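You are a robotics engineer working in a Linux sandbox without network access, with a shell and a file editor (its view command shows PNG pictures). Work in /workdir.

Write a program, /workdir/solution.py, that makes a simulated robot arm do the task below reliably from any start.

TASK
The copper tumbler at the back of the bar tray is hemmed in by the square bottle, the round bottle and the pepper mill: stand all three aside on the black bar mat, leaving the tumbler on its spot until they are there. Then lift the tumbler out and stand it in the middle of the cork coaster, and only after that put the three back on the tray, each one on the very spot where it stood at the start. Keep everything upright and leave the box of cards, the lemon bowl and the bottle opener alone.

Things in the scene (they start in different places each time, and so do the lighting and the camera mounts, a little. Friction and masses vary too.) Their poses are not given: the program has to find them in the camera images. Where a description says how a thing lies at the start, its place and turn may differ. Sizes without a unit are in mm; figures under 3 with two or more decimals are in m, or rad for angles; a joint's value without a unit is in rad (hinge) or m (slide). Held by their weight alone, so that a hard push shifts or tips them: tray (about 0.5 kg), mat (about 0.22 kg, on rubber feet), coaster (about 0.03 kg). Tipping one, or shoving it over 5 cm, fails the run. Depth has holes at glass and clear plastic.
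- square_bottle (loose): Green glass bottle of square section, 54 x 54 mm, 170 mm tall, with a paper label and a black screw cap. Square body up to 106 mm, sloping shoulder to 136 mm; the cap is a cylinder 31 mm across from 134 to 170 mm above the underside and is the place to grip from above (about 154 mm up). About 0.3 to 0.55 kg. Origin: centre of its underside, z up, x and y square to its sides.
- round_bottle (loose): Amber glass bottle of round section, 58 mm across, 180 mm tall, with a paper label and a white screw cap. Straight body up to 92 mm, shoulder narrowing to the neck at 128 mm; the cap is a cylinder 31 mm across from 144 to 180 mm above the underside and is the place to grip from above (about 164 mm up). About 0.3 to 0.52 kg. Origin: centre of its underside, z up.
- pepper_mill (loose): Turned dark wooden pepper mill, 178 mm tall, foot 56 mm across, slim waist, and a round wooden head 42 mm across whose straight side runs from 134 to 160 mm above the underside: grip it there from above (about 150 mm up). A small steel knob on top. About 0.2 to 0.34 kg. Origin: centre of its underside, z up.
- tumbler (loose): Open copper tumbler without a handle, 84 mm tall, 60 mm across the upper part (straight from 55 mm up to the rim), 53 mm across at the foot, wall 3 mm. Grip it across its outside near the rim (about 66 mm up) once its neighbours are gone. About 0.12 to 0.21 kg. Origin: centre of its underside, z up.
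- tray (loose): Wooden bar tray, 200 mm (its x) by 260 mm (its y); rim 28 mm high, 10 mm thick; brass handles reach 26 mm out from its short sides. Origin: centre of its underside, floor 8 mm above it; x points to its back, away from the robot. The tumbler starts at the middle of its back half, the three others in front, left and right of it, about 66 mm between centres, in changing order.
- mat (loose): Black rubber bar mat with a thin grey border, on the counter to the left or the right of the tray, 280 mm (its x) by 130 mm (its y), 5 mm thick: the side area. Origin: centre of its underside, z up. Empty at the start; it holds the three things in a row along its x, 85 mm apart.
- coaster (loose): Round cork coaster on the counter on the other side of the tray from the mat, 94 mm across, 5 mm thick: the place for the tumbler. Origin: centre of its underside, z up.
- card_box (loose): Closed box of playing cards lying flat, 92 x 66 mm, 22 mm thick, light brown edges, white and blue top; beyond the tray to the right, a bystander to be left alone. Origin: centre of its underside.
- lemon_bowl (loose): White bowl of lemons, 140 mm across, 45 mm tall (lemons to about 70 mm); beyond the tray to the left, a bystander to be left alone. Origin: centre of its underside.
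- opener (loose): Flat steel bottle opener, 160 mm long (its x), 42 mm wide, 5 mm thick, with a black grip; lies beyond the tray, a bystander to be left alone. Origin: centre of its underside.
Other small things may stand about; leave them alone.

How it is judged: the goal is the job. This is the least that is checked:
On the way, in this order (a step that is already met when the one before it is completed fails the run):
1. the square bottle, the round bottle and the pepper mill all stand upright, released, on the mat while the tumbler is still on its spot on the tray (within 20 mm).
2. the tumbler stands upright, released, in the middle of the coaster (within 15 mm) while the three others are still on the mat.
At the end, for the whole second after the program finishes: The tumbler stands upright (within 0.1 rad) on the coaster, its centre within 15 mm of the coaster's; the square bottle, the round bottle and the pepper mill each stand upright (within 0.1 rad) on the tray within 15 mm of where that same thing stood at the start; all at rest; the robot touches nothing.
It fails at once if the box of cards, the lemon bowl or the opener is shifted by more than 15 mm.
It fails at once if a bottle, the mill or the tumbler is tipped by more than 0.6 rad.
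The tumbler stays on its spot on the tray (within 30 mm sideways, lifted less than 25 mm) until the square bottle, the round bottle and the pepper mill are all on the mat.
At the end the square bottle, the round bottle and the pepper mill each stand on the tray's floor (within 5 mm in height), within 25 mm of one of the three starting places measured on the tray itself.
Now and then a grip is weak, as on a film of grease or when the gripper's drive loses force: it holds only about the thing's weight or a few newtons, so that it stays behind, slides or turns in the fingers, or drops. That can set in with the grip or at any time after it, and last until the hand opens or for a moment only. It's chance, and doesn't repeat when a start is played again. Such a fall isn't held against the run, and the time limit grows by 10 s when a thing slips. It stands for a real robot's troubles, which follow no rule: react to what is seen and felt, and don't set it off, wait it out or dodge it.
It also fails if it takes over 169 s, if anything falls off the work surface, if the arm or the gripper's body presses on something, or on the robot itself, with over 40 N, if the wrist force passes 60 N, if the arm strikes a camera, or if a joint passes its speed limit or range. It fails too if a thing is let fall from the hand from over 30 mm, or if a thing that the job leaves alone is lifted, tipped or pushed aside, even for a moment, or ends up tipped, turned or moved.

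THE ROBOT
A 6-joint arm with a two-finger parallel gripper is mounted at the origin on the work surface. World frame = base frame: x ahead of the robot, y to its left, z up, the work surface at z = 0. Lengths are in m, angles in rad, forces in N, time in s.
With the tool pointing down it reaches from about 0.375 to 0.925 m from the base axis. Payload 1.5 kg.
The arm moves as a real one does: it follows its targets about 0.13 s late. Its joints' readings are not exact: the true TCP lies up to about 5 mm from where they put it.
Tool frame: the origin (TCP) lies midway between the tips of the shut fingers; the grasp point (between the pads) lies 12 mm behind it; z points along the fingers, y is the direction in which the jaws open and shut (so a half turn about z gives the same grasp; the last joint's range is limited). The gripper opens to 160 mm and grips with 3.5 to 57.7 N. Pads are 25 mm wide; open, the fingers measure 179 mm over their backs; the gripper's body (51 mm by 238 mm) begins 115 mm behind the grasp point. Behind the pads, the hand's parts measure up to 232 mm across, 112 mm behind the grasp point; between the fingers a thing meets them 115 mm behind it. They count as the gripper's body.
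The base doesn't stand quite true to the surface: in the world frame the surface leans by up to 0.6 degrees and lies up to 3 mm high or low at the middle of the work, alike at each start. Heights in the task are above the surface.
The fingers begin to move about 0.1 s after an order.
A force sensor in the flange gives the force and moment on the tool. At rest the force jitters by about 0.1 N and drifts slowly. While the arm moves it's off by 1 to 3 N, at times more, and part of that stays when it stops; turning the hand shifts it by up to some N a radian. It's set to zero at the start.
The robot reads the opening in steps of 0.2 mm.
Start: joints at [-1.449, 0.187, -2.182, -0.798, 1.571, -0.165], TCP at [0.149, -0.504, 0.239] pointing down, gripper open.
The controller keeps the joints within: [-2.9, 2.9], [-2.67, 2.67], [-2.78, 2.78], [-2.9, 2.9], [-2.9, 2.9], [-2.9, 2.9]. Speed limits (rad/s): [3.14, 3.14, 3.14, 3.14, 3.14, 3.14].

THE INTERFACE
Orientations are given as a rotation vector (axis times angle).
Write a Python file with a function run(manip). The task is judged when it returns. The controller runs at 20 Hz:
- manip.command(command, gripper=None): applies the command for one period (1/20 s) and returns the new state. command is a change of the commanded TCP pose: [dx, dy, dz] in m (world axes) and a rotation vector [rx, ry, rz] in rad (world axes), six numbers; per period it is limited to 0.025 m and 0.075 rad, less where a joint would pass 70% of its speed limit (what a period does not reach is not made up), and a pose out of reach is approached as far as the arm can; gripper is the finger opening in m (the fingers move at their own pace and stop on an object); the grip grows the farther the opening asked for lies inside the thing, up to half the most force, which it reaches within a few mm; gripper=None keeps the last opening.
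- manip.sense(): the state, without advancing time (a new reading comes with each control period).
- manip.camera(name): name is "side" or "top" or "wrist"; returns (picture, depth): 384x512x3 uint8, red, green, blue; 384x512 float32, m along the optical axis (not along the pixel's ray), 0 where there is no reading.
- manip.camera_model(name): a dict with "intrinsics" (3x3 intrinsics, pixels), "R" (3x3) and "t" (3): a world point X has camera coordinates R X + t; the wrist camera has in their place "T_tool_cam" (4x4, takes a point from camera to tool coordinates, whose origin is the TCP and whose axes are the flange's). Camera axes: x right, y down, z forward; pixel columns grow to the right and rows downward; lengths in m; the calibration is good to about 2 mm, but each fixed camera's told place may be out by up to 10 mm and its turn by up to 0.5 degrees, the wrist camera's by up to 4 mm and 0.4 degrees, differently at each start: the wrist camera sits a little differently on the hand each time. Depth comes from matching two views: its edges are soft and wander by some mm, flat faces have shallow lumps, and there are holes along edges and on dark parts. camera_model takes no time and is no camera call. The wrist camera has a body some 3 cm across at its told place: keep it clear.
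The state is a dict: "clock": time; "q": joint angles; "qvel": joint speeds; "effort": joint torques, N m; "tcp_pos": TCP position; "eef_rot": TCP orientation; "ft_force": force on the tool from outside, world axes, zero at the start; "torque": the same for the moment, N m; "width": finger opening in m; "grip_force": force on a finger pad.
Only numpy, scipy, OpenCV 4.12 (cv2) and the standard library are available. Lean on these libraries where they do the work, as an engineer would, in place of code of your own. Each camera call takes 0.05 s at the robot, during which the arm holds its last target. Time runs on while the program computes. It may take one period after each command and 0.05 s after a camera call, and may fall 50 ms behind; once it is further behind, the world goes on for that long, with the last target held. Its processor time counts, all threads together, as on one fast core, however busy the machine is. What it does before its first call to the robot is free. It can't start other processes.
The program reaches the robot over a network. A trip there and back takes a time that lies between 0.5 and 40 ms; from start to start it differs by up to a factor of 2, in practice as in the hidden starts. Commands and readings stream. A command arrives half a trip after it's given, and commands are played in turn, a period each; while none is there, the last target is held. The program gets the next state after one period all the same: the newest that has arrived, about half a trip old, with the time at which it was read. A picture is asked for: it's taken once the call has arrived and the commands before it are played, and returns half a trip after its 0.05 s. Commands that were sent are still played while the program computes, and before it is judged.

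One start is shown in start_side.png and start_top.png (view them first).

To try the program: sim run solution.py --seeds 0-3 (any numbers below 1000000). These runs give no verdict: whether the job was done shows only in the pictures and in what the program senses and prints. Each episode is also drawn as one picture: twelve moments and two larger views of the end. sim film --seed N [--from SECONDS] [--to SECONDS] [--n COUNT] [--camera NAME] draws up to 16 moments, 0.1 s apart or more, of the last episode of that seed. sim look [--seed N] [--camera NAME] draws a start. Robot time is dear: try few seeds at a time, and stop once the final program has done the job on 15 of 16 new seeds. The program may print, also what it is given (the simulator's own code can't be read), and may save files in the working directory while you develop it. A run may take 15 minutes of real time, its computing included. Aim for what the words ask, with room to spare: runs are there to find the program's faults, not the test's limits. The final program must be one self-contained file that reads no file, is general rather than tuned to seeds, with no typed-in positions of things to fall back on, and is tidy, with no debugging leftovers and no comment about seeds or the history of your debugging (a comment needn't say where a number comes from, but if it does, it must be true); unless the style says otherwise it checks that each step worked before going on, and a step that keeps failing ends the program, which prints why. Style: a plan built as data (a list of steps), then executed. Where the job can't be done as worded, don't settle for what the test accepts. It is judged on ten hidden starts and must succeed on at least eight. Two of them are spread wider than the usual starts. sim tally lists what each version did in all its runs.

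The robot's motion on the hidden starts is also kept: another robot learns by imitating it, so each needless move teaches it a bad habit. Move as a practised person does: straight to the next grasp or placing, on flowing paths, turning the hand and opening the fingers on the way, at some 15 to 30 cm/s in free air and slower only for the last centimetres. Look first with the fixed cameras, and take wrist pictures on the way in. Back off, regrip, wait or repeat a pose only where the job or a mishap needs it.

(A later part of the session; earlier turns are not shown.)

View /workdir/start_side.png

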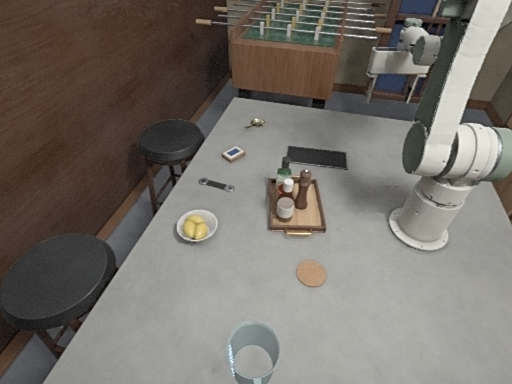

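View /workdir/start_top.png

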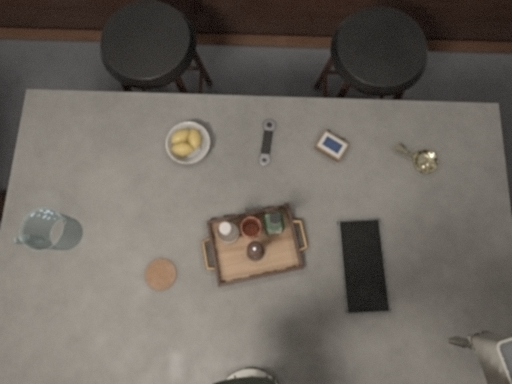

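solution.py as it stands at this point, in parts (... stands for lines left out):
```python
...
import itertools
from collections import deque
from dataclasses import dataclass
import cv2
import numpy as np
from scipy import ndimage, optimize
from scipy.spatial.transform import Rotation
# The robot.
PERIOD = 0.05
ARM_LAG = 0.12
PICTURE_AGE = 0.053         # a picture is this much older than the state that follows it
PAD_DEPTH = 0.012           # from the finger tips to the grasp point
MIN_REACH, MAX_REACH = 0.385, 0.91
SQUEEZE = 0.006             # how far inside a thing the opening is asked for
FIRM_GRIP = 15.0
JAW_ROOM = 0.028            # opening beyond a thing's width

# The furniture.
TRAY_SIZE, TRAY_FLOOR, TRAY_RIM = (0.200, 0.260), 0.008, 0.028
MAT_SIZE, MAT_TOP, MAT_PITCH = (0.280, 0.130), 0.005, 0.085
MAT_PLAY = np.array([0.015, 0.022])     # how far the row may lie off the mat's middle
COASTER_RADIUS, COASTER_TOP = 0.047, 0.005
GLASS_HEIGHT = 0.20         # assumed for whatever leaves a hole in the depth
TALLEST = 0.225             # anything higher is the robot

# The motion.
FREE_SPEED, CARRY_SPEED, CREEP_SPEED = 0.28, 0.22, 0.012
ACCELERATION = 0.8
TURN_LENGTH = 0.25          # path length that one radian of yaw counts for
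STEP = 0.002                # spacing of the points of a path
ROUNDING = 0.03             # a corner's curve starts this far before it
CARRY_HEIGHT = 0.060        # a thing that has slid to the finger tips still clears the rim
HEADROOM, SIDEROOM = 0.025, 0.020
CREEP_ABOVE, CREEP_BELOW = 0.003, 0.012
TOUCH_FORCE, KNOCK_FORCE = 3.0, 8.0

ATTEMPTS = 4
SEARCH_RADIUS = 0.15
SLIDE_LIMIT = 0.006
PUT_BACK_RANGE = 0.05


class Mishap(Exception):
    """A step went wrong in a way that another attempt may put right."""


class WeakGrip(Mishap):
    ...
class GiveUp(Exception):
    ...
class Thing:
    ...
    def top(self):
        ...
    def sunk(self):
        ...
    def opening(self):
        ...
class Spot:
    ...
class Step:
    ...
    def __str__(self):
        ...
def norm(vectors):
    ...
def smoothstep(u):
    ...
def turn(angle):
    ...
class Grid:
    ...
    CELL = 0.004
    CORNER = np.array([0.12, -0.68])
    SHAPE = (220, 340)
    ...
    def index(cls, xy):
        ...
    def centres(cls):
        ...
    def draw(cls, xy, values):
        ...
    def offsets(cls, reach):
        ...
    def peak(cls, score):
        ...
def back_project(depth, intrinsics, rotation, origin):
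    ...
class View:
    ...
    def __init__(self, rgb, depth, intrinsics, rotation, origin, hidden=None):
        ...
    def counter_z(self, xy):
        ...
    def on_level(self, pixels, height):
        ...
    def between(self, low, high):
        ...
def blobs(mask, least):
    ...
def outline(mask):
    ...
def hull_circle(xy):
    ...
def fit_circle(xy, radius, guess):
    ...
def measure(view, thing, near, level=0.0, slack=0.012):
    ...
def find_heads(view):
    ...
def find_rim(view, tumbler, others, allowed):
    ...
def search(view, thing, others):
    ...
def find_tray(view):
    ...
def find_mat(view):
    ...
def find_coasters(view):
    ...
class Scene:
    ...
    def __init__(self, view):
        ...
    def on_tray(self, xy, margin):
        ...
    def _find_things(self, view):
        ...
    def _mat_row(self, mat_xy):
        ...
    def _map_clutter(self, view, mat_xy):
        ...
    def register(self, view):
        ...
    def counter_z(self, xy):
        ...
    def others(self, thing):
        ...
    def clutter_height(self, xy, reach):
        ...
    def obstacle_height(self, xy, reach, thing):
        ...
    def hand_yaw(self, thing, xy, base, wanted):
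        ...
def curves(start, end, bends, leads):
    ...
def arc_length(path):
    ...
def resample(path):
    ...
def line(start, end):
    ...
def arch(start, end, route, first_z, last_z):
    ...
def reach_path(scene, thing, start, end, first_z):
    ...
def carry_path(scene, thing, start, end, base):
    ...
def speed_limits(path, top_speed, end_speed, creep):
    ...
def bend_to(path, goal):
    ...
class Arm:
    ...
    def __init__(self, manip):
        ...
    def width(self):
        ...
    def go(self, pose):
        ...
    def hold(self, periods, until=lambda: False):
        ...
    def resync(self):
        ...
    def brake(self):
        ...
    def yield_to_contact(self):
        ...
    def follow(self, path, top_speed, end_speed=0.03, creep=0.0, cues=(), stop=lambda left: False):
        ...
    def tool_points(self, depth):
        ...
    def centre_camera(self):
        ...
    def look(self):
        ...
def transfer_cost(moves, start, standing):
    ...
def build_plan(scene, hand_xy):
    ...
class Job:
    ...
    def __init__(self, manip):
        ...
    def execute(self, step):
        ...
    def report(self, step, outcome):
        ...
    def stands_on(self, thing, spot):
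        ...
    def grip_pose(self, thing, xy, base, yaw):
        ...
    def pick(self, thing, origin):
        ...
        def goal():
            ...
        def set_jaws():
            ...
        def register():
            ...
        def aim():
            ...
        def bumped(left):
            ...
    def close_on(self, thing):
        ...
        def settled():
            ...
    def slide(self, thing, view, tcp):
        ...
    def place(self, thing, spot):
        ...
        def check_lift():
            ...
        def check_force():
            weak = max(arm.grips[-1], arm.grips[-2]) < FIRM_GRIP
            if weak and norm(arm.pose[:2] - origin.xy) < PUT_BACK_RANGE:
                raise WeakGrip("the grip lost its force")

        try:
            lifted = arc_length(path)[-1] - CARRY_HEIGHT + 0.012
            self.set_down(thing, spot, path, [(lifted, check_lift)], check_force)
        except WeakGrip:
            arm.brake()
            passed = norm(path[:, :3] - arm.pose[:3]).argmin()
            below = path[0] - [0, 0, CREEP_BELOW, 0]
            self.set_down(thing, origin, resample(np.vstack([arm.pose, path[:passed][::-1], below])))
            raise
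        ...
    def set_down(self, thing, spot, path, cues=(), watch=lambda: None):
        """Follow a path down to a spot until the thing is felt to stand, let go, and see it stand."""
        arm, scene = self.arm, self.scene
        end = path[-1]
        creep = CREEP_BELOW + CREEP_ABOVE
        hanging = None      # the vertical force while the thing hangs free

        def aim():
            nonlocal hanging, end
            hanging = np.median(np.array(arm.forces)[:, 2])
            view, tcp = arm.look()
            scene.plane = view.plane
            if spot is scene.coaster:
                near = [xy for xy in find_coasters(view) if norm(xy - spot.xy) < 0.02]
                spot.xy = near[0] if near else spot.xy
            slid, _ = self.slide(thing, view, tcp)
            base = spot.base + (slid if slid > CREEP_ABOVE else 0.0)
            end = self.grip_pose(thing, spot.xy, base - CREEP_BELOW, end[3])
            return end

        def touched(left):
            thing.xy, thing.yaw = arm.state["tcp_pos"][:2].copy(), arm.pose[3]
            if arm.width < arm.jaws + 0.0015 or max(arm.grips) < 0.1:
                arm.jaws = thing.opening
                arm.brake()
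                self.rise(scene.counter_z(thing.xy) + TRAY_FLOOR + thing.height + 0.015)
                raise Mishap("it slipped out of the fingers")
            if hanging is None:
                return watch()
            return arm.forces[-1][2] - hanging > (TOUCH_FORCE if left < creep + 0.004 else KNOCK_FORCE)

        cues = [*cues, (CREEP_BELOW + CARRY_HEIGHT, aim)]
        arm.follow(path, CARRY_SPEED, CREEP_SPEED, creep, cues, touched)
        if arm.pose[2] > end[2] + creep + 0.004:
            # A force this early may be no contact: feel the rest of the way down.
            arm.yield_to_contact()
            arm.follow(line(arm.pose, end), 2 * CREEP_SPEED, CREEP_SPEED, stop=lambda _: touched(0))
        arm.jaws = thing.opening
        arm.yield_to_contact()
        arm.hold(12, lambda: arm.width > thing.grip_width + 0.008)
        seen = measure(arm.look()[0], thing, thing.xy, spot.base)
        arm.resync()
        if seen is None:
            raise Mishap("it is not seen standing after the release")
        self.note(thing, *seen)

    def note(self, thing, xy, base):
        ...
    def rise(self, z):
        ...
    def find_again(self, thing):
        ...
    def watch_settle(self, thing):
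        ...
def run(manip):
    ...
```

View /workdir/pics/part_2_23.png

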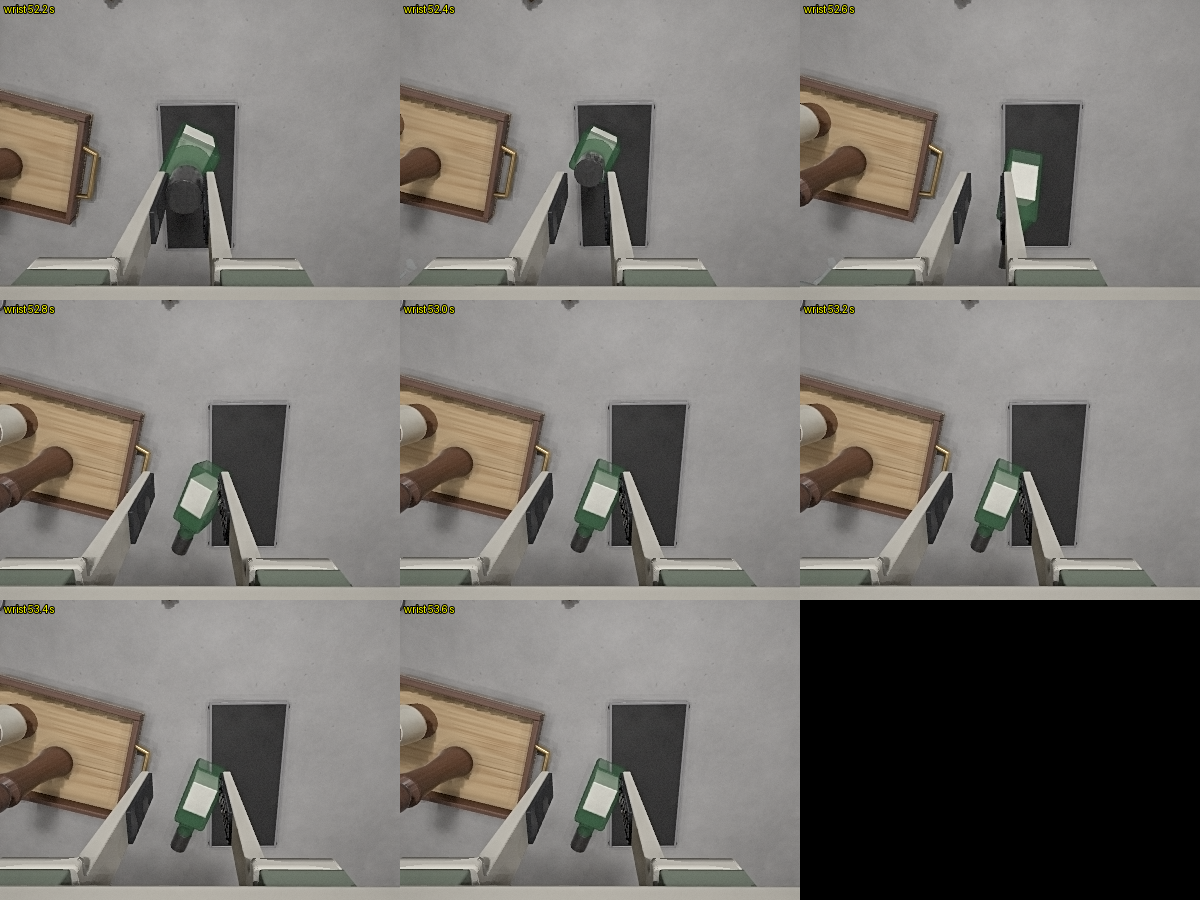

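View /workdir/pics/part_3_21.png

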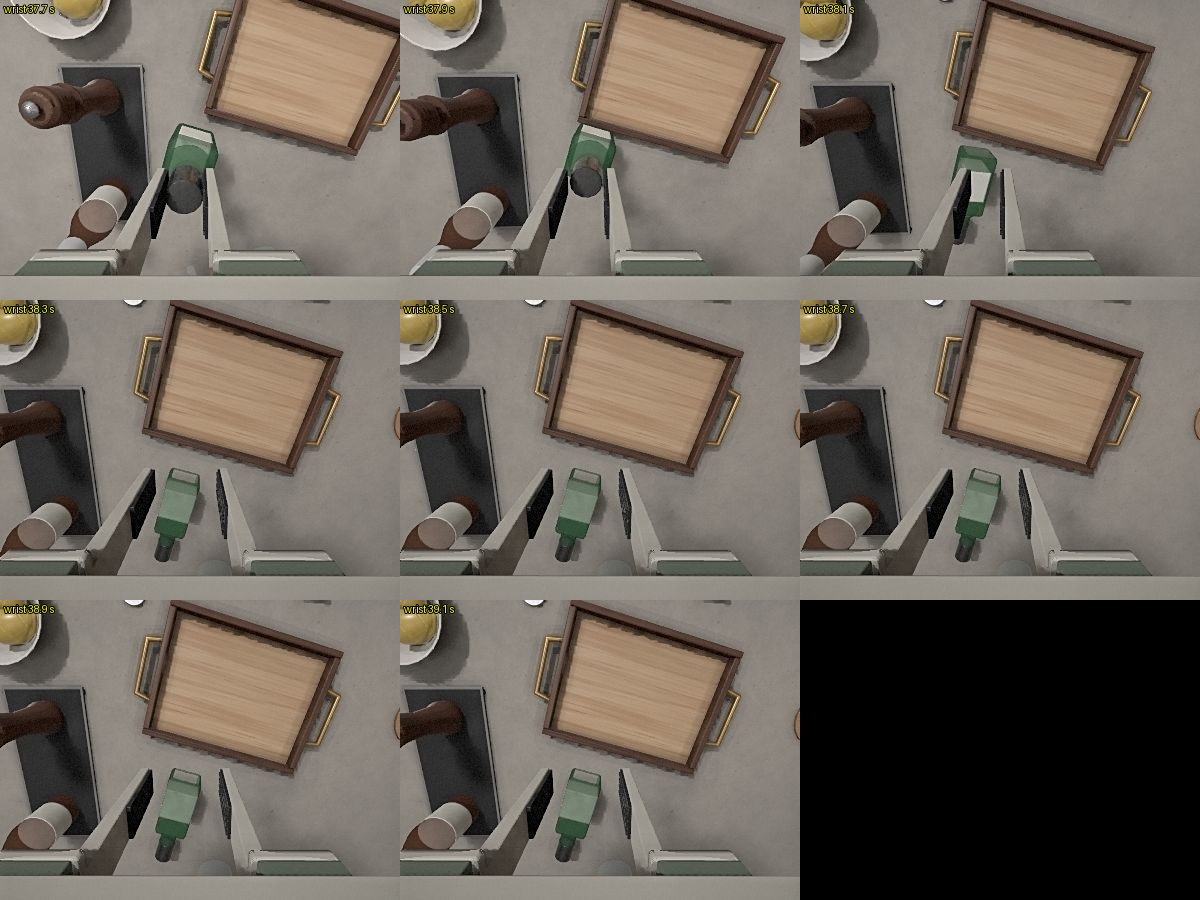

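```bash
cd /workdir; python3 - <<'E'
s=open('/workdir/solution.py').read()
def rep(a,b):
    global s
    assert s.count(a)==1,a
    s=s.replace(a,b)
rep("CARRY_HEIGHT = 0.060        # a thing that has slid to the finger tips still clears the rim","CARRY_HEIGHT = 0.050        # of a carried thing's underside: over the rim, yet a short fall")
rep("0.28, 0.22, 0.012","0.28, 0.20, 0.012")
rep("FIRM_GRIP = 15.0\n","FIRM_GRIP = 15.0            # N on a pad\n")
rep("CREEP_ABOVE, CREEP_BELOW = 0.003, 0.012\n","CREEP_ABOVE, CREEP_BELOW = 0.003, 0.012     # the stretch in which touch-down is felt for\n")
rep("ATTEMPTS = 4\nSEARCH_RADIUS = 0.15\nSLIDE_LIMIT = 0.006\nPUT_BACK_RANGE = 0.05","""# Mishaps.
ATTEMPTS = 4
SEARCH_RADIUS = 0.15        # how far a dropped thing is looked for
SLIDE_LIMIT = 0.006         # a thing that slides farther as it is lifted is gripped anew
PUT_BACK_RANGE = 0.05       # beyond this, a weakly held thing goes on to its target""")
open('/workdir/solution.py','w').write(s)
E
awk 'length>100{print FILENAME": "FNR": "length}' solution.py; python3 -m pyflakes solution.py 2>&1|head; sed -n '/^class Scene/,/^def transfer_cost/p' solution.py
```

```text
solution.py: 531: 103
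solution.py: 590: 102
solution.py: 844: 101
solution.py: 851: 102
solution.py: 879: 103
class Scene:
    """Where everything is: first from the top camera, then kept up with the wrist camera."""

    def __init__(self, view):
        self.square = Thing("square bottle", 0.038, 0.170, 0.152, 0.031, 0.008)
        self.round = Thing("round bottle", 0.029, 0.180, 0.161, 0.031, 0.008)
        self.mill = Thing("pepper mill", 0.028, 0.178, 0.148, 0.042, 0.024)
        self.tumbler = Thing("tumbler", 0.030, 0.084, 0.065, 0.060, 0.030, hollow=True)
        self.three = [self.square, self.round, self.mill]
        self.things = self.three + [self.tumbler]
        self.tray_xy, self.tray_heading = find_tray(view)
        mat_xy, self.heading = find_mat(view)
        self._find_things(view)
        coasters = [xy for xy in find_coasters(view) if not self.on_tray(xy, 0.03)]
        if not coasters:
            raise GiveUp("the coaster is not to be seen")
        self.coaster = Spot("the coaster", coasters[0], COASTER_TOP, 0.009)
        self.slots = [Spot("the mat", xy, MAT_TOP, 0.016) for xy in self._mat_row(mat_xy)]
        self.homes = {thing: Spot("the tray", thing.xy.copy(), TRAY_FLOOR, 0.009)
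                      for thing in self.things}
        self.clutter = self._map_clutter(view, mat_xy)
        self.plane = view.plane
        self.shift = np.zeros(2)    # from the top camera's world to the arm's
        self.registered = False

    def on_tray(self, xy, margin):
        local = (xy - self.tray_xy) @ turn(self.tray_heading)
        return (abs(local) < np.array(TRAY_SIZE) / 2 + margin).all(axis=-1)

    def _find_things(self, view):
        heads = [head for head in find_heads(view) if self.on_tray(head[0], 0)]
        if len(heads) != 3:
            raise GiveUp(f"{len(heads)} tall things are seen on the tray instead of 3")
        heads.sort(key=lambda head: head[1][2])
        self.round.xy = heads.pop()[0]                          # the white cap
        heads.sort(key=lambda head: head[1][0] / (head[1][2] + 1))
        self.square.xy, self.mill.xy = (head[0] for head in heads)  # black, then brown
        rough = find_rim(view, self.tumbler, self.three, self.on_tray(Grid.centres(), -0.025))
        seen = measure(view, self.tumbler, rough, slack=0.006)
        if seen is None:
            raise GiveUp("the tumbler is not to be seen")
        self.tumbler.xy = seen[0]

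    def _mat_row(self, mat_xy):
        """Three places along the mat, moved outwards a little if one is too near the base."""
        axes = turn(self.heading)
        row = mat_xy + np.outer([-1, 0, 1], axes[:, 0]) * MAT_PITCH
        nearest = min(row, key=norm)
        outwards = nearest * max(MIN_REACH / norm(nearest) - 1, 0)
        return row + axes @ np.clip(outwards @ axes, -MAT_PLAY, MAT_PLAY)

    def _map_clutter(self, view, mat_xy):
        """Height map of the bystanders; glass fills the space that its depth holes hide."""
        robot = cv2.dilate(view.between(TALLEST, np.inf).astype(np.uint8), np.ones((13, 13))) > 0
        solid = view.between(0.012, TALLEST) & ~robot
        solid = cv2.morphologyEx(solid.astype(np.uint8), cv2.MORPH_OPEN, np.ones((2, 2))) > 0
        solid &= view.valid & ~self.on_tray(view.xy, 0.012)
        clutter = Grid.draw(view.xy[solid], view.height[solid])
        beyond = cv2.dilate(view.between(-np.inf, -0.05).astype(np.uint8), np.ones((13, 13))) > 0
        glass = cv2.morphologyEx((view.holes & ~robot & ~beyond).astype(np.uint8), cv2.MORPH_OPEN,
                                 np.ones((4, 4)))
        pixels = np.argwhere(glass)[:, ::-1]
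        on_mat = (abs((view.on_level(pixels, 0) - mat_xy) @ turn(self.heading))
                  < np.array(MAT_SIZE) / 2).all(axis=1)
        pixels = pixels[~on_mat & ~self.on_tray(view.on_level(pixels, 0.09), 0.01)]
        for height in np.linspace(GLASS_HEIGHT / 4, GLASS_HEIGHT, 4):
            layer = Grid.draw(view.on_level(pixels, height), np.full(len(pixels), height))
            clutter = np.maximum(clutter, layer)
        return clutter

    def register(self, view):
        """Move the top camera's layout to where the wrist camera sees the three tall things."""
        heads = [head[0] for head in find_heads(view)]
        shifts = [head - thing.xy for thing in self.three for head in heads
                  if norm(head - thing.xy) < 0.035]
        if not shifts:
            raise Mishap("the wrist camera does not see the things on the tray")
        self.shift = np.median(shifts, axis=0)
        for item in (*self.things, *self.homes.values(), *self.slots, self.coaster):
            item.xy = item.xy + self.shift
        self.tray_xy = self.tray_xy + self.shift
        self.plane = view.plane
        self.registered = True

    def counter_z(self, xy):
        return float(self.plane @ [*xy, 1])

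    def others(self, thing):
        return [other for other in self.things if other is not thing]

    def clutter_height(self, xy, reach):
        """Height of the tallest bystander within reach of each point."""
        disc = (norm(Grid.offsets(reach)) <= reach).astype(np.uint8)
        return cv2.dilate(self.clutter, disc)[Grid.index(xy - self.shift)]

    def obstacle_height(self, xy, reach, thing):
        """Height of the tallest bystander or other thing within reach of each point."""
        height = self.clutter_height(xy, reach)
        for other in self.others(thing):
            height = np.maximum(height, other.top * (norm(xy - other.xy) < other.radius + reach))
        return height

    def hand_yaw(self, thing, xy, base, wanted):
        """The yaw nearest the wanted one at which the open hand is clear of its surroundings."""
        tips = base + thing.grip_height - PAD_DEPTH
        across = np.r_[thing.opening / 2 + 0.005, 0.06, 0.085, 0.11]
        underside = np.tile(tips + np.array([0.0, 0.115, 0.115, 0.115]), 2)
        yaws = wanted + np.array(sorted(np.linspace(-1.5, 1.5, 13), key=abs))
        jaws = np.c_[-np.sin(yaws), np.cos(yaws)]
        points = xy + jaws[:, None] * np.r_[across, -across][:, None]
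        height = self.clutter_height(points, 0.03)
        for other in self.others(thing):
            near = norm(points - other.xy) < other.grip_width / 2 + 0.022
            height = np.maximum(height, other.top * near)
        return yaws[np.maximum(height + 0.01 - underside, 0).max(axis=1).argmin()]


# ---------------------------------------------------------------- paths

def curves(start, end, bends, leads):
    """A family of cubic Bezier curves between two points, with their lengths and bending."""
    chord = end - start
    side = np.array([-chord[1], chord[0]]) / max(norm(chord), 1e-6)
    handles = list(itertools.product(leads, bends))
    first = np.array([start + lead * chord + bend * side for lead, bend in handles])
    second = np.array([end - lead * chord + bend * side for lead, bend in handles])
    first, second = np.repeat(first, len(handles), axis=0), np.tile(second, (len(handles), 1))
    u = np.linspace(0, 1, 41)[:, None]
    points = ((1 - u) ** 3 * start + 3 * u * (1 - u) ** 2 * first[:, None]
              + 3 * u * u * (1 - u) * second[:, None] + u ** 3 * end)
    bending = norm(start - 2 * first + second) + norm(first - 2 * second + end)
    reach = norm(points)
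    beyond = (np.maximum(min(MIN_REACH, norm(start), norm(end)) - reach, 0)
              + np.maximum(reach - MAX_REACH, 0)).max(axis=1)
    return points, norm(np.diff(points, axis=1)).sum(axis=1) + 0.1 * bending + 10 * beyond


def arc_length(path):
    return np.r_[0, np.cumsum(norm(np.diff(path, axis=0) * [1, 1, 1, TURN_LENGTH]))]


def resample(path):
    along = arc_length(path)
    even = np.linspace(0, along[-1], max(int(along[-1] / STEP), 2) + 1)
    return np.column_stack([np.interp(even, along, column) for column in path.T])


def line(start, end):
    return resample(np.array([start, end]))


def arch(start, end, route, first_z, last_z):
    """Up from one pose, along a route while turning, and down to another, corners rounded."""
    u = np.r_[0, np.cumsum(norm(np.diff(route, axis=0)) + 1e-9)]
    u /= u[-1]
    middle = np.c_[route, first_z + (last_z - first_z) * u, start[3] + (end[3] - start[3]) * u]
    path = resample(np.vstack([start, middle, end]))
    half = min(int(ROUNDING / STEP), len(path) - 1)
    padded = np.pad(path, ((half, half), (0, 0)), mode="reflect", reflect_type="odd")
    return resample(ndimage.uniform_filter1d(padded, 2 * half + 1, axis=0)[half:-half])


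def reach_path(scene, thing, start, end, first_z):
    """The empty hand's way to a thing: over whatever stands between, and no higher."""
    routes, cost = curves(start[:2], end[:2], np.linspace(-0.12, 0.12, 9), [1 / 3])
    route = routes[cost.argmin()]
    counter = scene.counter_z(end[:2])
    needed = counter + scene.obstacle_height(route, 0.055, thing) + HEADROOM
    needed = np.maximum(needed, counter + scene.obstacle_height(route, 0.13, thing) - 0.09)
    u = np.linspace(0, 1, len(route))
    last_z = max(counter + thing.top + 0.04, end[2])
    rises = sorted(itertools.product(np.arange(0, 0.22, 0.01), repeat=2),
                   key=lambda rise: sum(rise) + 0.1 * max(rise))
    ends = np.array(rises) + [first_z, last_z]
    clear = (ends[:, :1] * (1 - u) + ends[:, 1:] * u >= needed).all(axis=1)
    return arch(start, end, route, *ends[clear.argmax()])


def carry_path(scene, thing, start, end, base):
    """The way with a thing in hand: low and round its neighbours, over them only if need be."""
    routes, cost = curves(start[:2], end[:2], np.linspace(-0.21, 0.21, 15), [0.03, 1 / 3])
    height = scene.clutter_height(routes, thing.radius + SIDEROOM)
    from_ends = [(xy, norm(routes - xy)) for xy in (start[:2], end[:2])]
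    crowding = np.zeros(height.shape)
    for other in scene.others(thing):
        distance = norm(routes - other.xy)
        # Close beside a neighbour at either end, it must at least slide past and had better draw away.
        needed = liked = thing.radius + other.radius + SIDEROOM
        for xy, travelled in from_ends:
            gap = norm(xy - other.xy)
            needed = np.minimum(needed, np.hypot(gap, 0.8 * travelled) - 0.002)
            liked = np.minimum(liked, gap + 0.35 * travelled)
        height = np.maximum(height, other.top * (distance < needed))
        crowding = np.maximum(crowding, np.minimum(liked - distance, 0.01))
    height = np.maximum(height.max(axis=1) + HEADROOM, CARRY_HEIGHT)
    best = (cost + 4 * height + 10 * crowding.max(axis=1)).argmin()
    lift = height[best]
    return arch(start, end, routes[best], start[2] - thing.base + lift, end[2] - base + lift)


def speed_limits(path, top_speed, end_speed, creep):
    """Arc length, and the speed allowed by the curves, the careful ending and the braking."""
    along = arc_length(path)
    tangent = np.gradient(path[:, :3], along, axis=0)
    curvature = norm(np.gradient(tangent, along, axis=0))
    speed = np.minimum(top_speed, np.sqrt(1.2 * ACCELERATION / (curvature + 1e-6)))
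    speed = np.minimum(speed, end_speed + 5.0 * np.maximum(along[-1] - creep - along, 0))
    braking = np.minimum.accumulate((speed ** 2 + 2 * ACCELERATION * along)[::-1])[::-1]
    return along, np.sqrt(braking - 2 * ACCELERATION * along)


def bend_to(path, goal):
    """The rest of a path, eased over to a corrected goal."""
    along = arc_length(path)
    u = along / along[-1]
    weight = np.c_[smoothstep(u / 0.7), smoothstep(u / 0.7), u, u]
    return resample(path + weight * (goal - path[-1]))


# ---------------------------------------------------------------- the arm

class Arm:
    """Streams poses to the robot and takes wrist pictures in the world frame."""

    def __init__(self, manip):
        self.manip = manip
        self.state = manip.sense()
        axes = Rotation.from_rotvec(self.state["eef_rot"]).as_matrix()
        self.sent = np.r_[self.state["tcp_pos"], np.arctan2(axes[1, 0], axes[0, 0])]
        self.pose = self.sent.copy()    # where the TCP is meant to be
        self.velocity = np.zeros(4)
        self.jaws = None                # the opening asked for
        self.offset = np.zeros(4)       # where it settles, less where it was sent
        self.offset_known = False
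        self.history = deque([self.sent] * 6, maxlen=6)
        self.forces = deque([self.state["ft_force"]], maxlen=8)
        self.grips = deque([0.0], maxlen=4)
        model = manip.camera_model("wrist")
        self.intrinsics, self.mount = model["intrinsics"], np.array(model["T_tool_cam"])

    @property
    def width(self):
        return self.state["width"]

    def go(self, pose):
        """One period towards a pose. Up to the first grip, the offset is learnt on the still axes."""
        change = pose - self.offset - self.sent
        self.state = self.manip.command([*change[:3], 0, 0, change[3]], self.jaws)
        self.sent = self.sent + change
        self.velocity, self.pose = pose - self.pose, np.array(pose)
        self.history.append(self.sent)
        self.forces.append(self.state["ft_force"])
        self.grips.append(self.state["grip_force"])
        self.offset_known |= self.state["grip_force"] > 1
        if not self.offset_known:
            recent = np.array(self.history)[:, :3]
            behind = [np.interp(5 - ARM_LAG / PERIOD, range(6), axis) for axis in recent.T]
            gain = 0.25 * np.exp(-np.ptp(recent, axis=0) / 0.008)
            self.offset[:3] += gain * (self.state["tcp_pos"] - behind - self.offset[:3])

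    def hold(self, periods, until=lambda: False):
        for _ in range(periods):
            self.go(self.pose)
            if until():
                return True
        return False

    def resync(self):
        """At rest: forget any motion that was asked for but lay out of reach."""
        missed = np.r_[self.state["tcp_pos"] - self.pose[:3], 0]
        if norm(missed) > 0.005:
            self.sent, self.pose = self.sent + missed, self.pose + missed

    def brake(self):
        """Come to a halt: gently sideways, at once downwards."""
        glide = self.velocity * [1, 1, self.velocity[2] > 0, 1]
        pose = self.pose.copy()
        pose[2] = max(pose[2], self.state["tcp_pos"][2])
        for share in (0.55, 0.3, 0.15, 0.0):
            pose = pose + share * glide
            self.go(pose)

    def yield_to_contact(self):
        """Take back the part of the command that the arm has not yet followed."""
        self.go(np.r_[self.state["tcp_pos"], self.pose[3]])

    def follow(self, path, top_speed, end_speed=0.03, creep=0.0, cues=(), stop=lambda left: False):
        """Run along a path; True if stop(distance left) ended it early.

        A cue is (distance left, action). The action may return a corrected end pose.
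        """
        cues = sorted(cues, key=lambda cue: -cue[0])
        along, limit = speed_limits(path, top_speed, end_speed, creep)
        done = speed = 0.0
        while done < along[-1]:
            allowed = np.interp(done + 0.5 * speed * PERIOD, along, limit)
            speed = min(speed + min(ACCELERATION * PERIOD, 0.015 + 0.5 * speed), allowed)
            done += speed * PERIOD
            self.go(np.array([np.interp(done, along, column) for column in path.T]))
            if stop(along[-1] - done):
                return True
            while cues and along[-1] - done <= cues[0][0]:
                goal = cues.pop(0)[1]()
                ahead = along > done + STEP / 2
                if goal is not None and ahead.any():
                    path, done = bend_to(np.vstack([self.pose, path[ahead]]), goal), 0.0
                    along, limit = speed_limits(path, top_speed, end_speed, creep)
        return False

    def tool_points(self, depth):
        return back_project(depth, self.intrinsics, self.mount[:3, :3], self.mount[:3, 3])

    def centre_camera(self):
        """Correct the wrist camera's sideways place: the open fingers are symmetric about y = 0."""
        _, depth = self.manip.camera("wrist")
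        x, y, z = self.tool_points(depth)[depth > 0].T
        face = (z > -0.05) & (z < -0.01) & (x > 0) & (abs(abs(y) - self.width / 2) < 0.02)
        if face.any():
            face &= x > np.percentile(x[face], 90) - 0.003
        sides = [y[face & (sign * y > 0)] for sign in (1, -1)]
        if min(map(len, sides)) > 30:
            self.mount[1, 3] -= np.mean([np.median(side) for side in sides])

    def look(self):
        """A wrist view with the hand masked out, and the hand's pose when it was taken."""
        before = self.manip.sense()
        rgb, depth = self.manip.camera("wrist")
        after = self.state = self.manip.sense()
        share = min(PICTURE_AGE / max(after["clock"] - before["clock"], 1e-6), 1.0)
        tcp = after["tcp_pos"] + share * (before["tcp_pos"] - after["tcp_pos"])
        first, last = (Rotation.from_rotvec(state["eef_rot"]) for state in (before, after))
        axes = (Rotation.from_rotvec(share * (first * last.inv()).as_rotvec()) * last).as_matrix()
        x, y, z = cv2.split(self.tool_points(depth))
        width = after["width"] + share * (before["width"] - after["width"])
        fingers = (z < 0.012) & (abs(x) < 0.02) & (abs(abs(y) - width / 2 - 0.007) < 0.010)
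        hand = ((fingers | (z < -0.10)) & (depth > 0)).astype(np.uint8)
        view = View(rgb, depth, self.intrinsics, axes @ self.mount[:3, :3],
                    tcp + axes @ self.mount[:3, 3], cv2.dilate(hand, np.ones((7, 7))) > 0)
        return view, tcp


# ---------------------------------------------------------------- the plan

def transfer_cost(moves, start, standing):
```

```bash
cd /workdir; python3 - <<'E'
s=open('/workdir/solution.py').read()
def rep(a,b):
    global s
    assert s.count(a)==1,a
    s=s.replace(a,b)
rep("# Close beside a neighbour at either end, it must at least slide past and had better draw away.","# From a place close beside a neighbour it must at least slide past, better draw away.")
rep("One period towards a pose. Up to the first grip, the offset is learnt on the still axes.","One period towards a pose. Until the first grip, still axes teach the offset.")
rep("Follow a path down to a spot until the thing is felt to stand, let go, and see it stand.","Follow a path until the thing is felt to touch down, let go, and see it stand.")
rep("spot.xy = near[0] if near else spot.xy","spot.xy = near[0] if near else spot.xy")
rep("""            self.set_down(thing, origin, resample(np.vstack([arm.pose, path[:passed][::-1], below])))
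""","""            way_back = resample(np.vstack([arm.pose, path[:passed][::-1], below]))
            self.set_down(thing, origin, way_back)
""")
rep("""            return arm.forces[-1][2] - hanging > (TOUCH_FORCE if left < creep + 0.004 else KNOCK_FORCE)
""","""            threshold = TOUCH_FORCE if left < creep + 0.004 else KNOCK_FORCE
            return arm.forces[-1][2] - hanging > threshold
""")
rep("with their lengths and bending.","and a cost for length, bends and reach.")
open('/workdir/solution.py','w').write(s)
E
awk 'length>100{print FNR": "length}' solution.py; sim run solution.py --seeds 1000-1007 | grep -v drawn | sed 's/ (forces.*limit)//'
```

```text
465: 101
seed 1000: ran (47.98 s, 0.19 s of it while the program computed)
  peaks: {'wrist_N': 10.11, 'joint_speed': 0.35}
  printed:
    6.9 s, square bottle from the tray to the mat: done, 3 mm off
    12.8 s, round bottle from the tray to the mat: done, 2 mm off
    19.8 s, pepper mill from the tray to the mat: done, 2 mm off
    26.3 s, tumbler from the tray to the coaster: done, 1 mm off
    34.0 s, pepper mill from the mat to the tray: done, 2 mm off
    40.4 s, round bottle from the mat to the tray: done, 1 mm off
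    45.9 s, square bottle from the mat to the tray: done, 1 mm off
seed 1001: ran (48.29 s, 0.2 s of it while the program computed)
  peaks: {'wrist_N': 10.69, 'joint_speed': 0.31}
  printed:
    7.3 s, pepper mill from the tray to the mat: done, 1 mm off
    13.3 s, round bottle from the tray to the mat: done, 2 mm off
    20.1 s, square bottle from the tray to the mat: done, 2 mm off
    26.3 s, tumbler from the tray to the coaster: done, 2 mm off
    33.8 s, square bottle from the mat to the tray: done, 1 mm off
    40.2 s, round bottle from the mat to the tray: done, 0 mm off
    46.1 s, pepper mill from the mat to the tray: done, 1 mm off
seed 1002: ran (49.28 s, 0.19 s of it while the program computed)
  peaks: {'wrist_N': 11.57, 'joint_speed': 0.42}
  printed:
    7.1 s, round bottle from the tray to the mat: done, 1 mm off
    13.2 s, square bottle from the tray to the mat: done, 0 mm off
    20.5 s, pepper mill from the tray to the mat: done, 2 mm off
    26.9 s, tumbler from the tray to the coaster: done, 1 mm off
    34.8 s, pepper mill from the mat to the tray: done, 1 mm off
    41.3 s, square bottle from the mat to the tray: done, 1 mm off
    47.2 s, round bottle from the mat to the tray: done, 0 mm off
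seed 1003: ran (46.71 s, 0.19 s of it while the program computed)
  peaks: {'wrist_N': 12.1, 'joint_speed': 0.34}
  printed:
    6.9 s, pepper mill from the tray to the mat: done, 1 mm off
    12.4 s, round bottle from the tray to the mat: done, 3 mm off
    19.1 s, square bottle from the tray to the mat: done, 2 mm off
    25.6 s, tumbler from the tray to the coaster: done, 2 mm off
    33.2 s, square bottle from the mat to the tray: done, 1 mm off
    39.1 s, round bottle from the mat to the tray: done, 1 mm off
    44.5 s, pepper mill from the mat to the tray: done, 2 mm off
seed 1004: ran (50.05 s, 0.18 s of it while the program computed)
  peaks: {'wrist_N': 10.86, 'joint_speed': 0.24}
  printed:
    7.7 s, round bottle from the tray to the mat: done, 1 mm off
    13.9 s, pepper mill from the tray to the mat: done, 1 mm off
    21.2 s, square bottle from the tray to the mat: done, 1 mm off
    27.5 s, tumbler from the tray to the coaster: done, 1 mm off
    35.4 s, square bottle from the mat to the tray: done, 1 mm off
    41.9 s, pepper mill from the mat to the tray: done, 2 mm off
    47.9 s, round bottle from the mat to the tray: done, 1 mm off
seed 1005: ran (47.88 s, 0.18 s of it while the program computed)
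  peaks: {'wrist_N': 9.85, 'joint_speed': 0.3}
  printed:
    7.2 s, round bottle from the tray to the mat: done, 2 mm off
    13.1 s, square bottle from the tray to the mat: done, 2 mm off
    20.0 s, pepper mill from the tray to the mat: done, 1 mm off
    26.4 s, tumbler from the tray to the coaster: done, 0 mm off
    34.1 s, pepper mill from the mat to the tray: done, 3 mm off
    40.2 s, square bottle from the mat to the tray: done, 1 mm off
    45.8 s, round bottle from the mat to the tray: done, 1 mm off
seed 1006: ran (48.96 s, 0.18 s of it while the program computed)
  peaks: {'wrist_N': 10.53, 'joint_speed': 0.24}
  printed:
    7.0 s, round bottle from the tray to the mat: done, 2 mm off
    13.1 s, square bottle from the tray to the mat: done, 3 mm off
    20.3 s, pepper mill from the tray to the mat: done, 3 mm off
    26.6 s, tumbler from the tray to the coaster: done, 2 mm off
    34.6 s, pepper mill from the mat to the tray: done, 2 mm off
    41.1 s, square bottle from the mat to the tray: done, 1 mm off
    46.8 s, round bottle from the mat to the tray: done, 1 mm off
seed 1007: ran (48.92 s, 0.19 s of it while the program computed)
  peaks: {'wrist_N': 10.94, 'joint_speed': 0.22}
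  printed:
    7.6 s, round bottle from the tray to the mat: done, 2 mm off
    13.4 s, pepper mill from the tray to the mat: done, 1 mm off
    20.5 s, square bottle from the tray to the mat: done, 1 mm off
    27.0 s, tumbler from the tray to the coaster: done, 1 mm off
    34.9 s, square bottle from the mat to the tray: done, 0 mm off
    41.1 s, pepper mill from the mat to the tray: done, 1 mm off
    46.8 s, round bottle from the mat to the tray: done, 1 mm off
8 run
```

```bash
cd /workdir; sim run solution.py --seeds 1008-1015 > o; grep -v drawn o | sed 's/ (forces.*limit)//' | grep -Ev "done, [0-3] mm|printed"; grep -c "done," o; rm o; python3 - <<'E'
import cv2,glob,numpy as np,os
ims=[cv2.imread(max(glob.glob('pics/film_*_%d.png'%s),key=os.path.getmtime))[675:] for s in range(1000,1016)]
ims=[cv2.resize(i,None,fx=.55,fy=.55,interpolation=cv2.INTER_AREA) for i in ims]+[0,0];ims[-1]=ims[-2]=ims[0]*0
cv2.imwrite('pics/ends.png',np.vstack([np.hstack(ims[i:i+3]) for i in range(0,18,3)]))
E
sim tally | tail -25
```

View /workdir/pics/ends.png

```text
seed 1008: ran (47.03 s, 0.17 s of it while the program computed)
  peaks: {'wrist_N': 12.89, 'joint_speed': 0.26}
seed 1009: ran (48.69 s, 0.18 s of it while the program computed)
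  peaks: {'wrist_N': 12.41, 'joint_speed': 0.25}
seed 1010: ran (47.79 s, 0.19 s of it while the program computed)
  peaks: {'wrist_N': 11.01, 'joint_speed': 0.35}
seed 1011: ran (49.01 s, 0.18 s of it while the program computed)
  peaks: {'wrist_N': 10.01, 'joint_speed': 0.22}
seed 1012: ran (47.65 s, 0.17 s of it while the program computed)
  peaks: {'wrist_N': 12.85, 'joint_speed': 0.47}
seed 1013: ran (47.06 s, 0.19 s of it while the program computed)
  peaks: {'wrist_N': 9.67, 'joint_speed': 0.23}
seed 1014: ran (48.45 s, 0.18 s of it while the program computed)
  peaks: {'wrist_N': 12.49, 'joint_speed': 0.35}
seed 1015: ran (49.26 s, 0.18 s of it while the program computed)
  peaks: {'wrist_N': 21.32, 'joint_speed': 0.37}
8 run
56
version 1, dev/probe.py: 54 runs, on seeds 0-13,100-139; peak wrist force 0 N, highest fall 0 mm, largest shift of a thing to be left alone 0 mm
version 2, dev/probe2.py: 2 runs, on seeds 0-1; peak wrist force 4 N, highest fall 0 mm, largest shift of a thing to be left alone 0 mm
version 3, dev/rec.py: 2 runs, on seeds 0-1; peak wrist force 12 N, highest fall 0 mm, largest shift of a thing to be left alone 349 mm
version 4, dev/rec.py: 4 runs, on seeds 0-3; peak wrist force 13 N, highest fall 0 mm, largest shift of a thing to be left alone 3 mm
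version 5, dev/rec.py: 8 runs, on seeds 4-11; peak wrist force 16 N, highest fall 0 mm, largest shift of a thing to be left alone 2 mm
version 6, dev/reach.py: 1 runs, on seeds 2; peak wrist force 4 N, highest fall 0 mm, largest shift of a thing to be left alone 0 mm
version 7, dev/inj_20.py: 1 runs, on seeds 20; peak wrist force 12 N, highest fall 1 mm, largest shift of a thing to be left alone 2 mm
version 8, dev/inj_22.py: 1 runs, on seeds 22; peak wrist force 34 N, highest fall 29 mm, largest shift of a thing to be left alone 284 mm
version 9, dev/inj_21.py: 1 runs, on seeds 21; peak wrist force 9 N, highest fall 126 mm, largest shift of a thing to be left alone 469 mm
version 10, dev/inj_21.py: 1 runs, on seeds 21; peak wrist force 8 N, highest fall 40 mm, largest shift of a thing to be left alone 409 mm
version 11, dev/inj_23.py: 1 runs, on seeds 23; peak wrist force 12 N, highest fall 38 mm, largest shift of a thing to be left alone 285 mm
version 12, solution.py as it stands: 16 runs, on seeds 1000-1015; peak wrist force 21 N, highest fall 0 mm, largest shift of a thing to be left alone 3 mm
```

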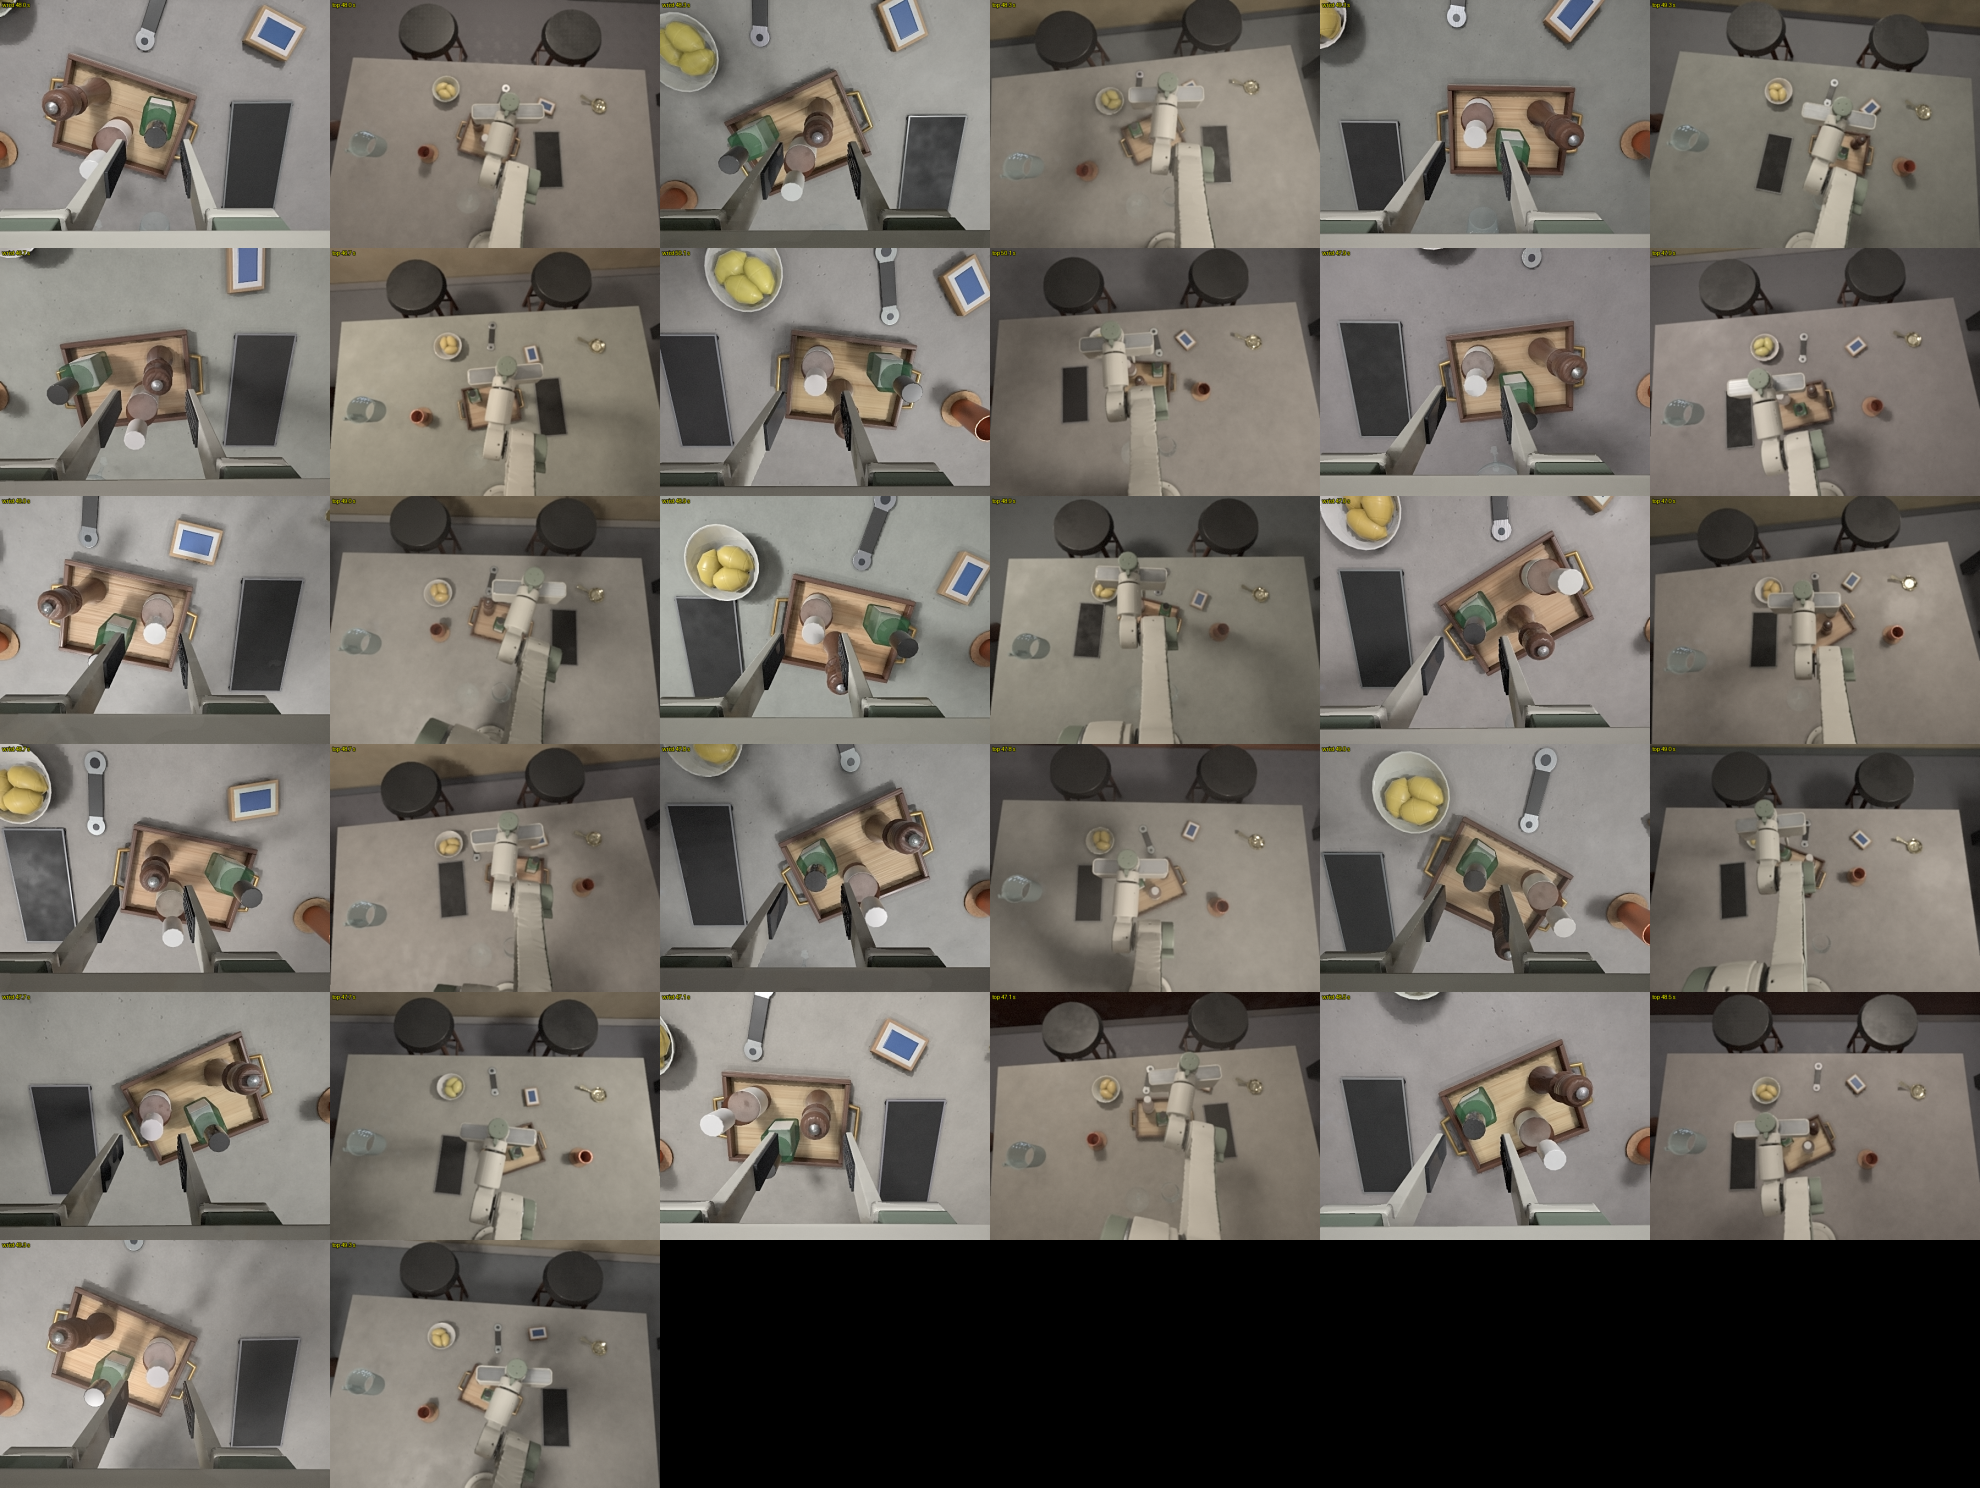

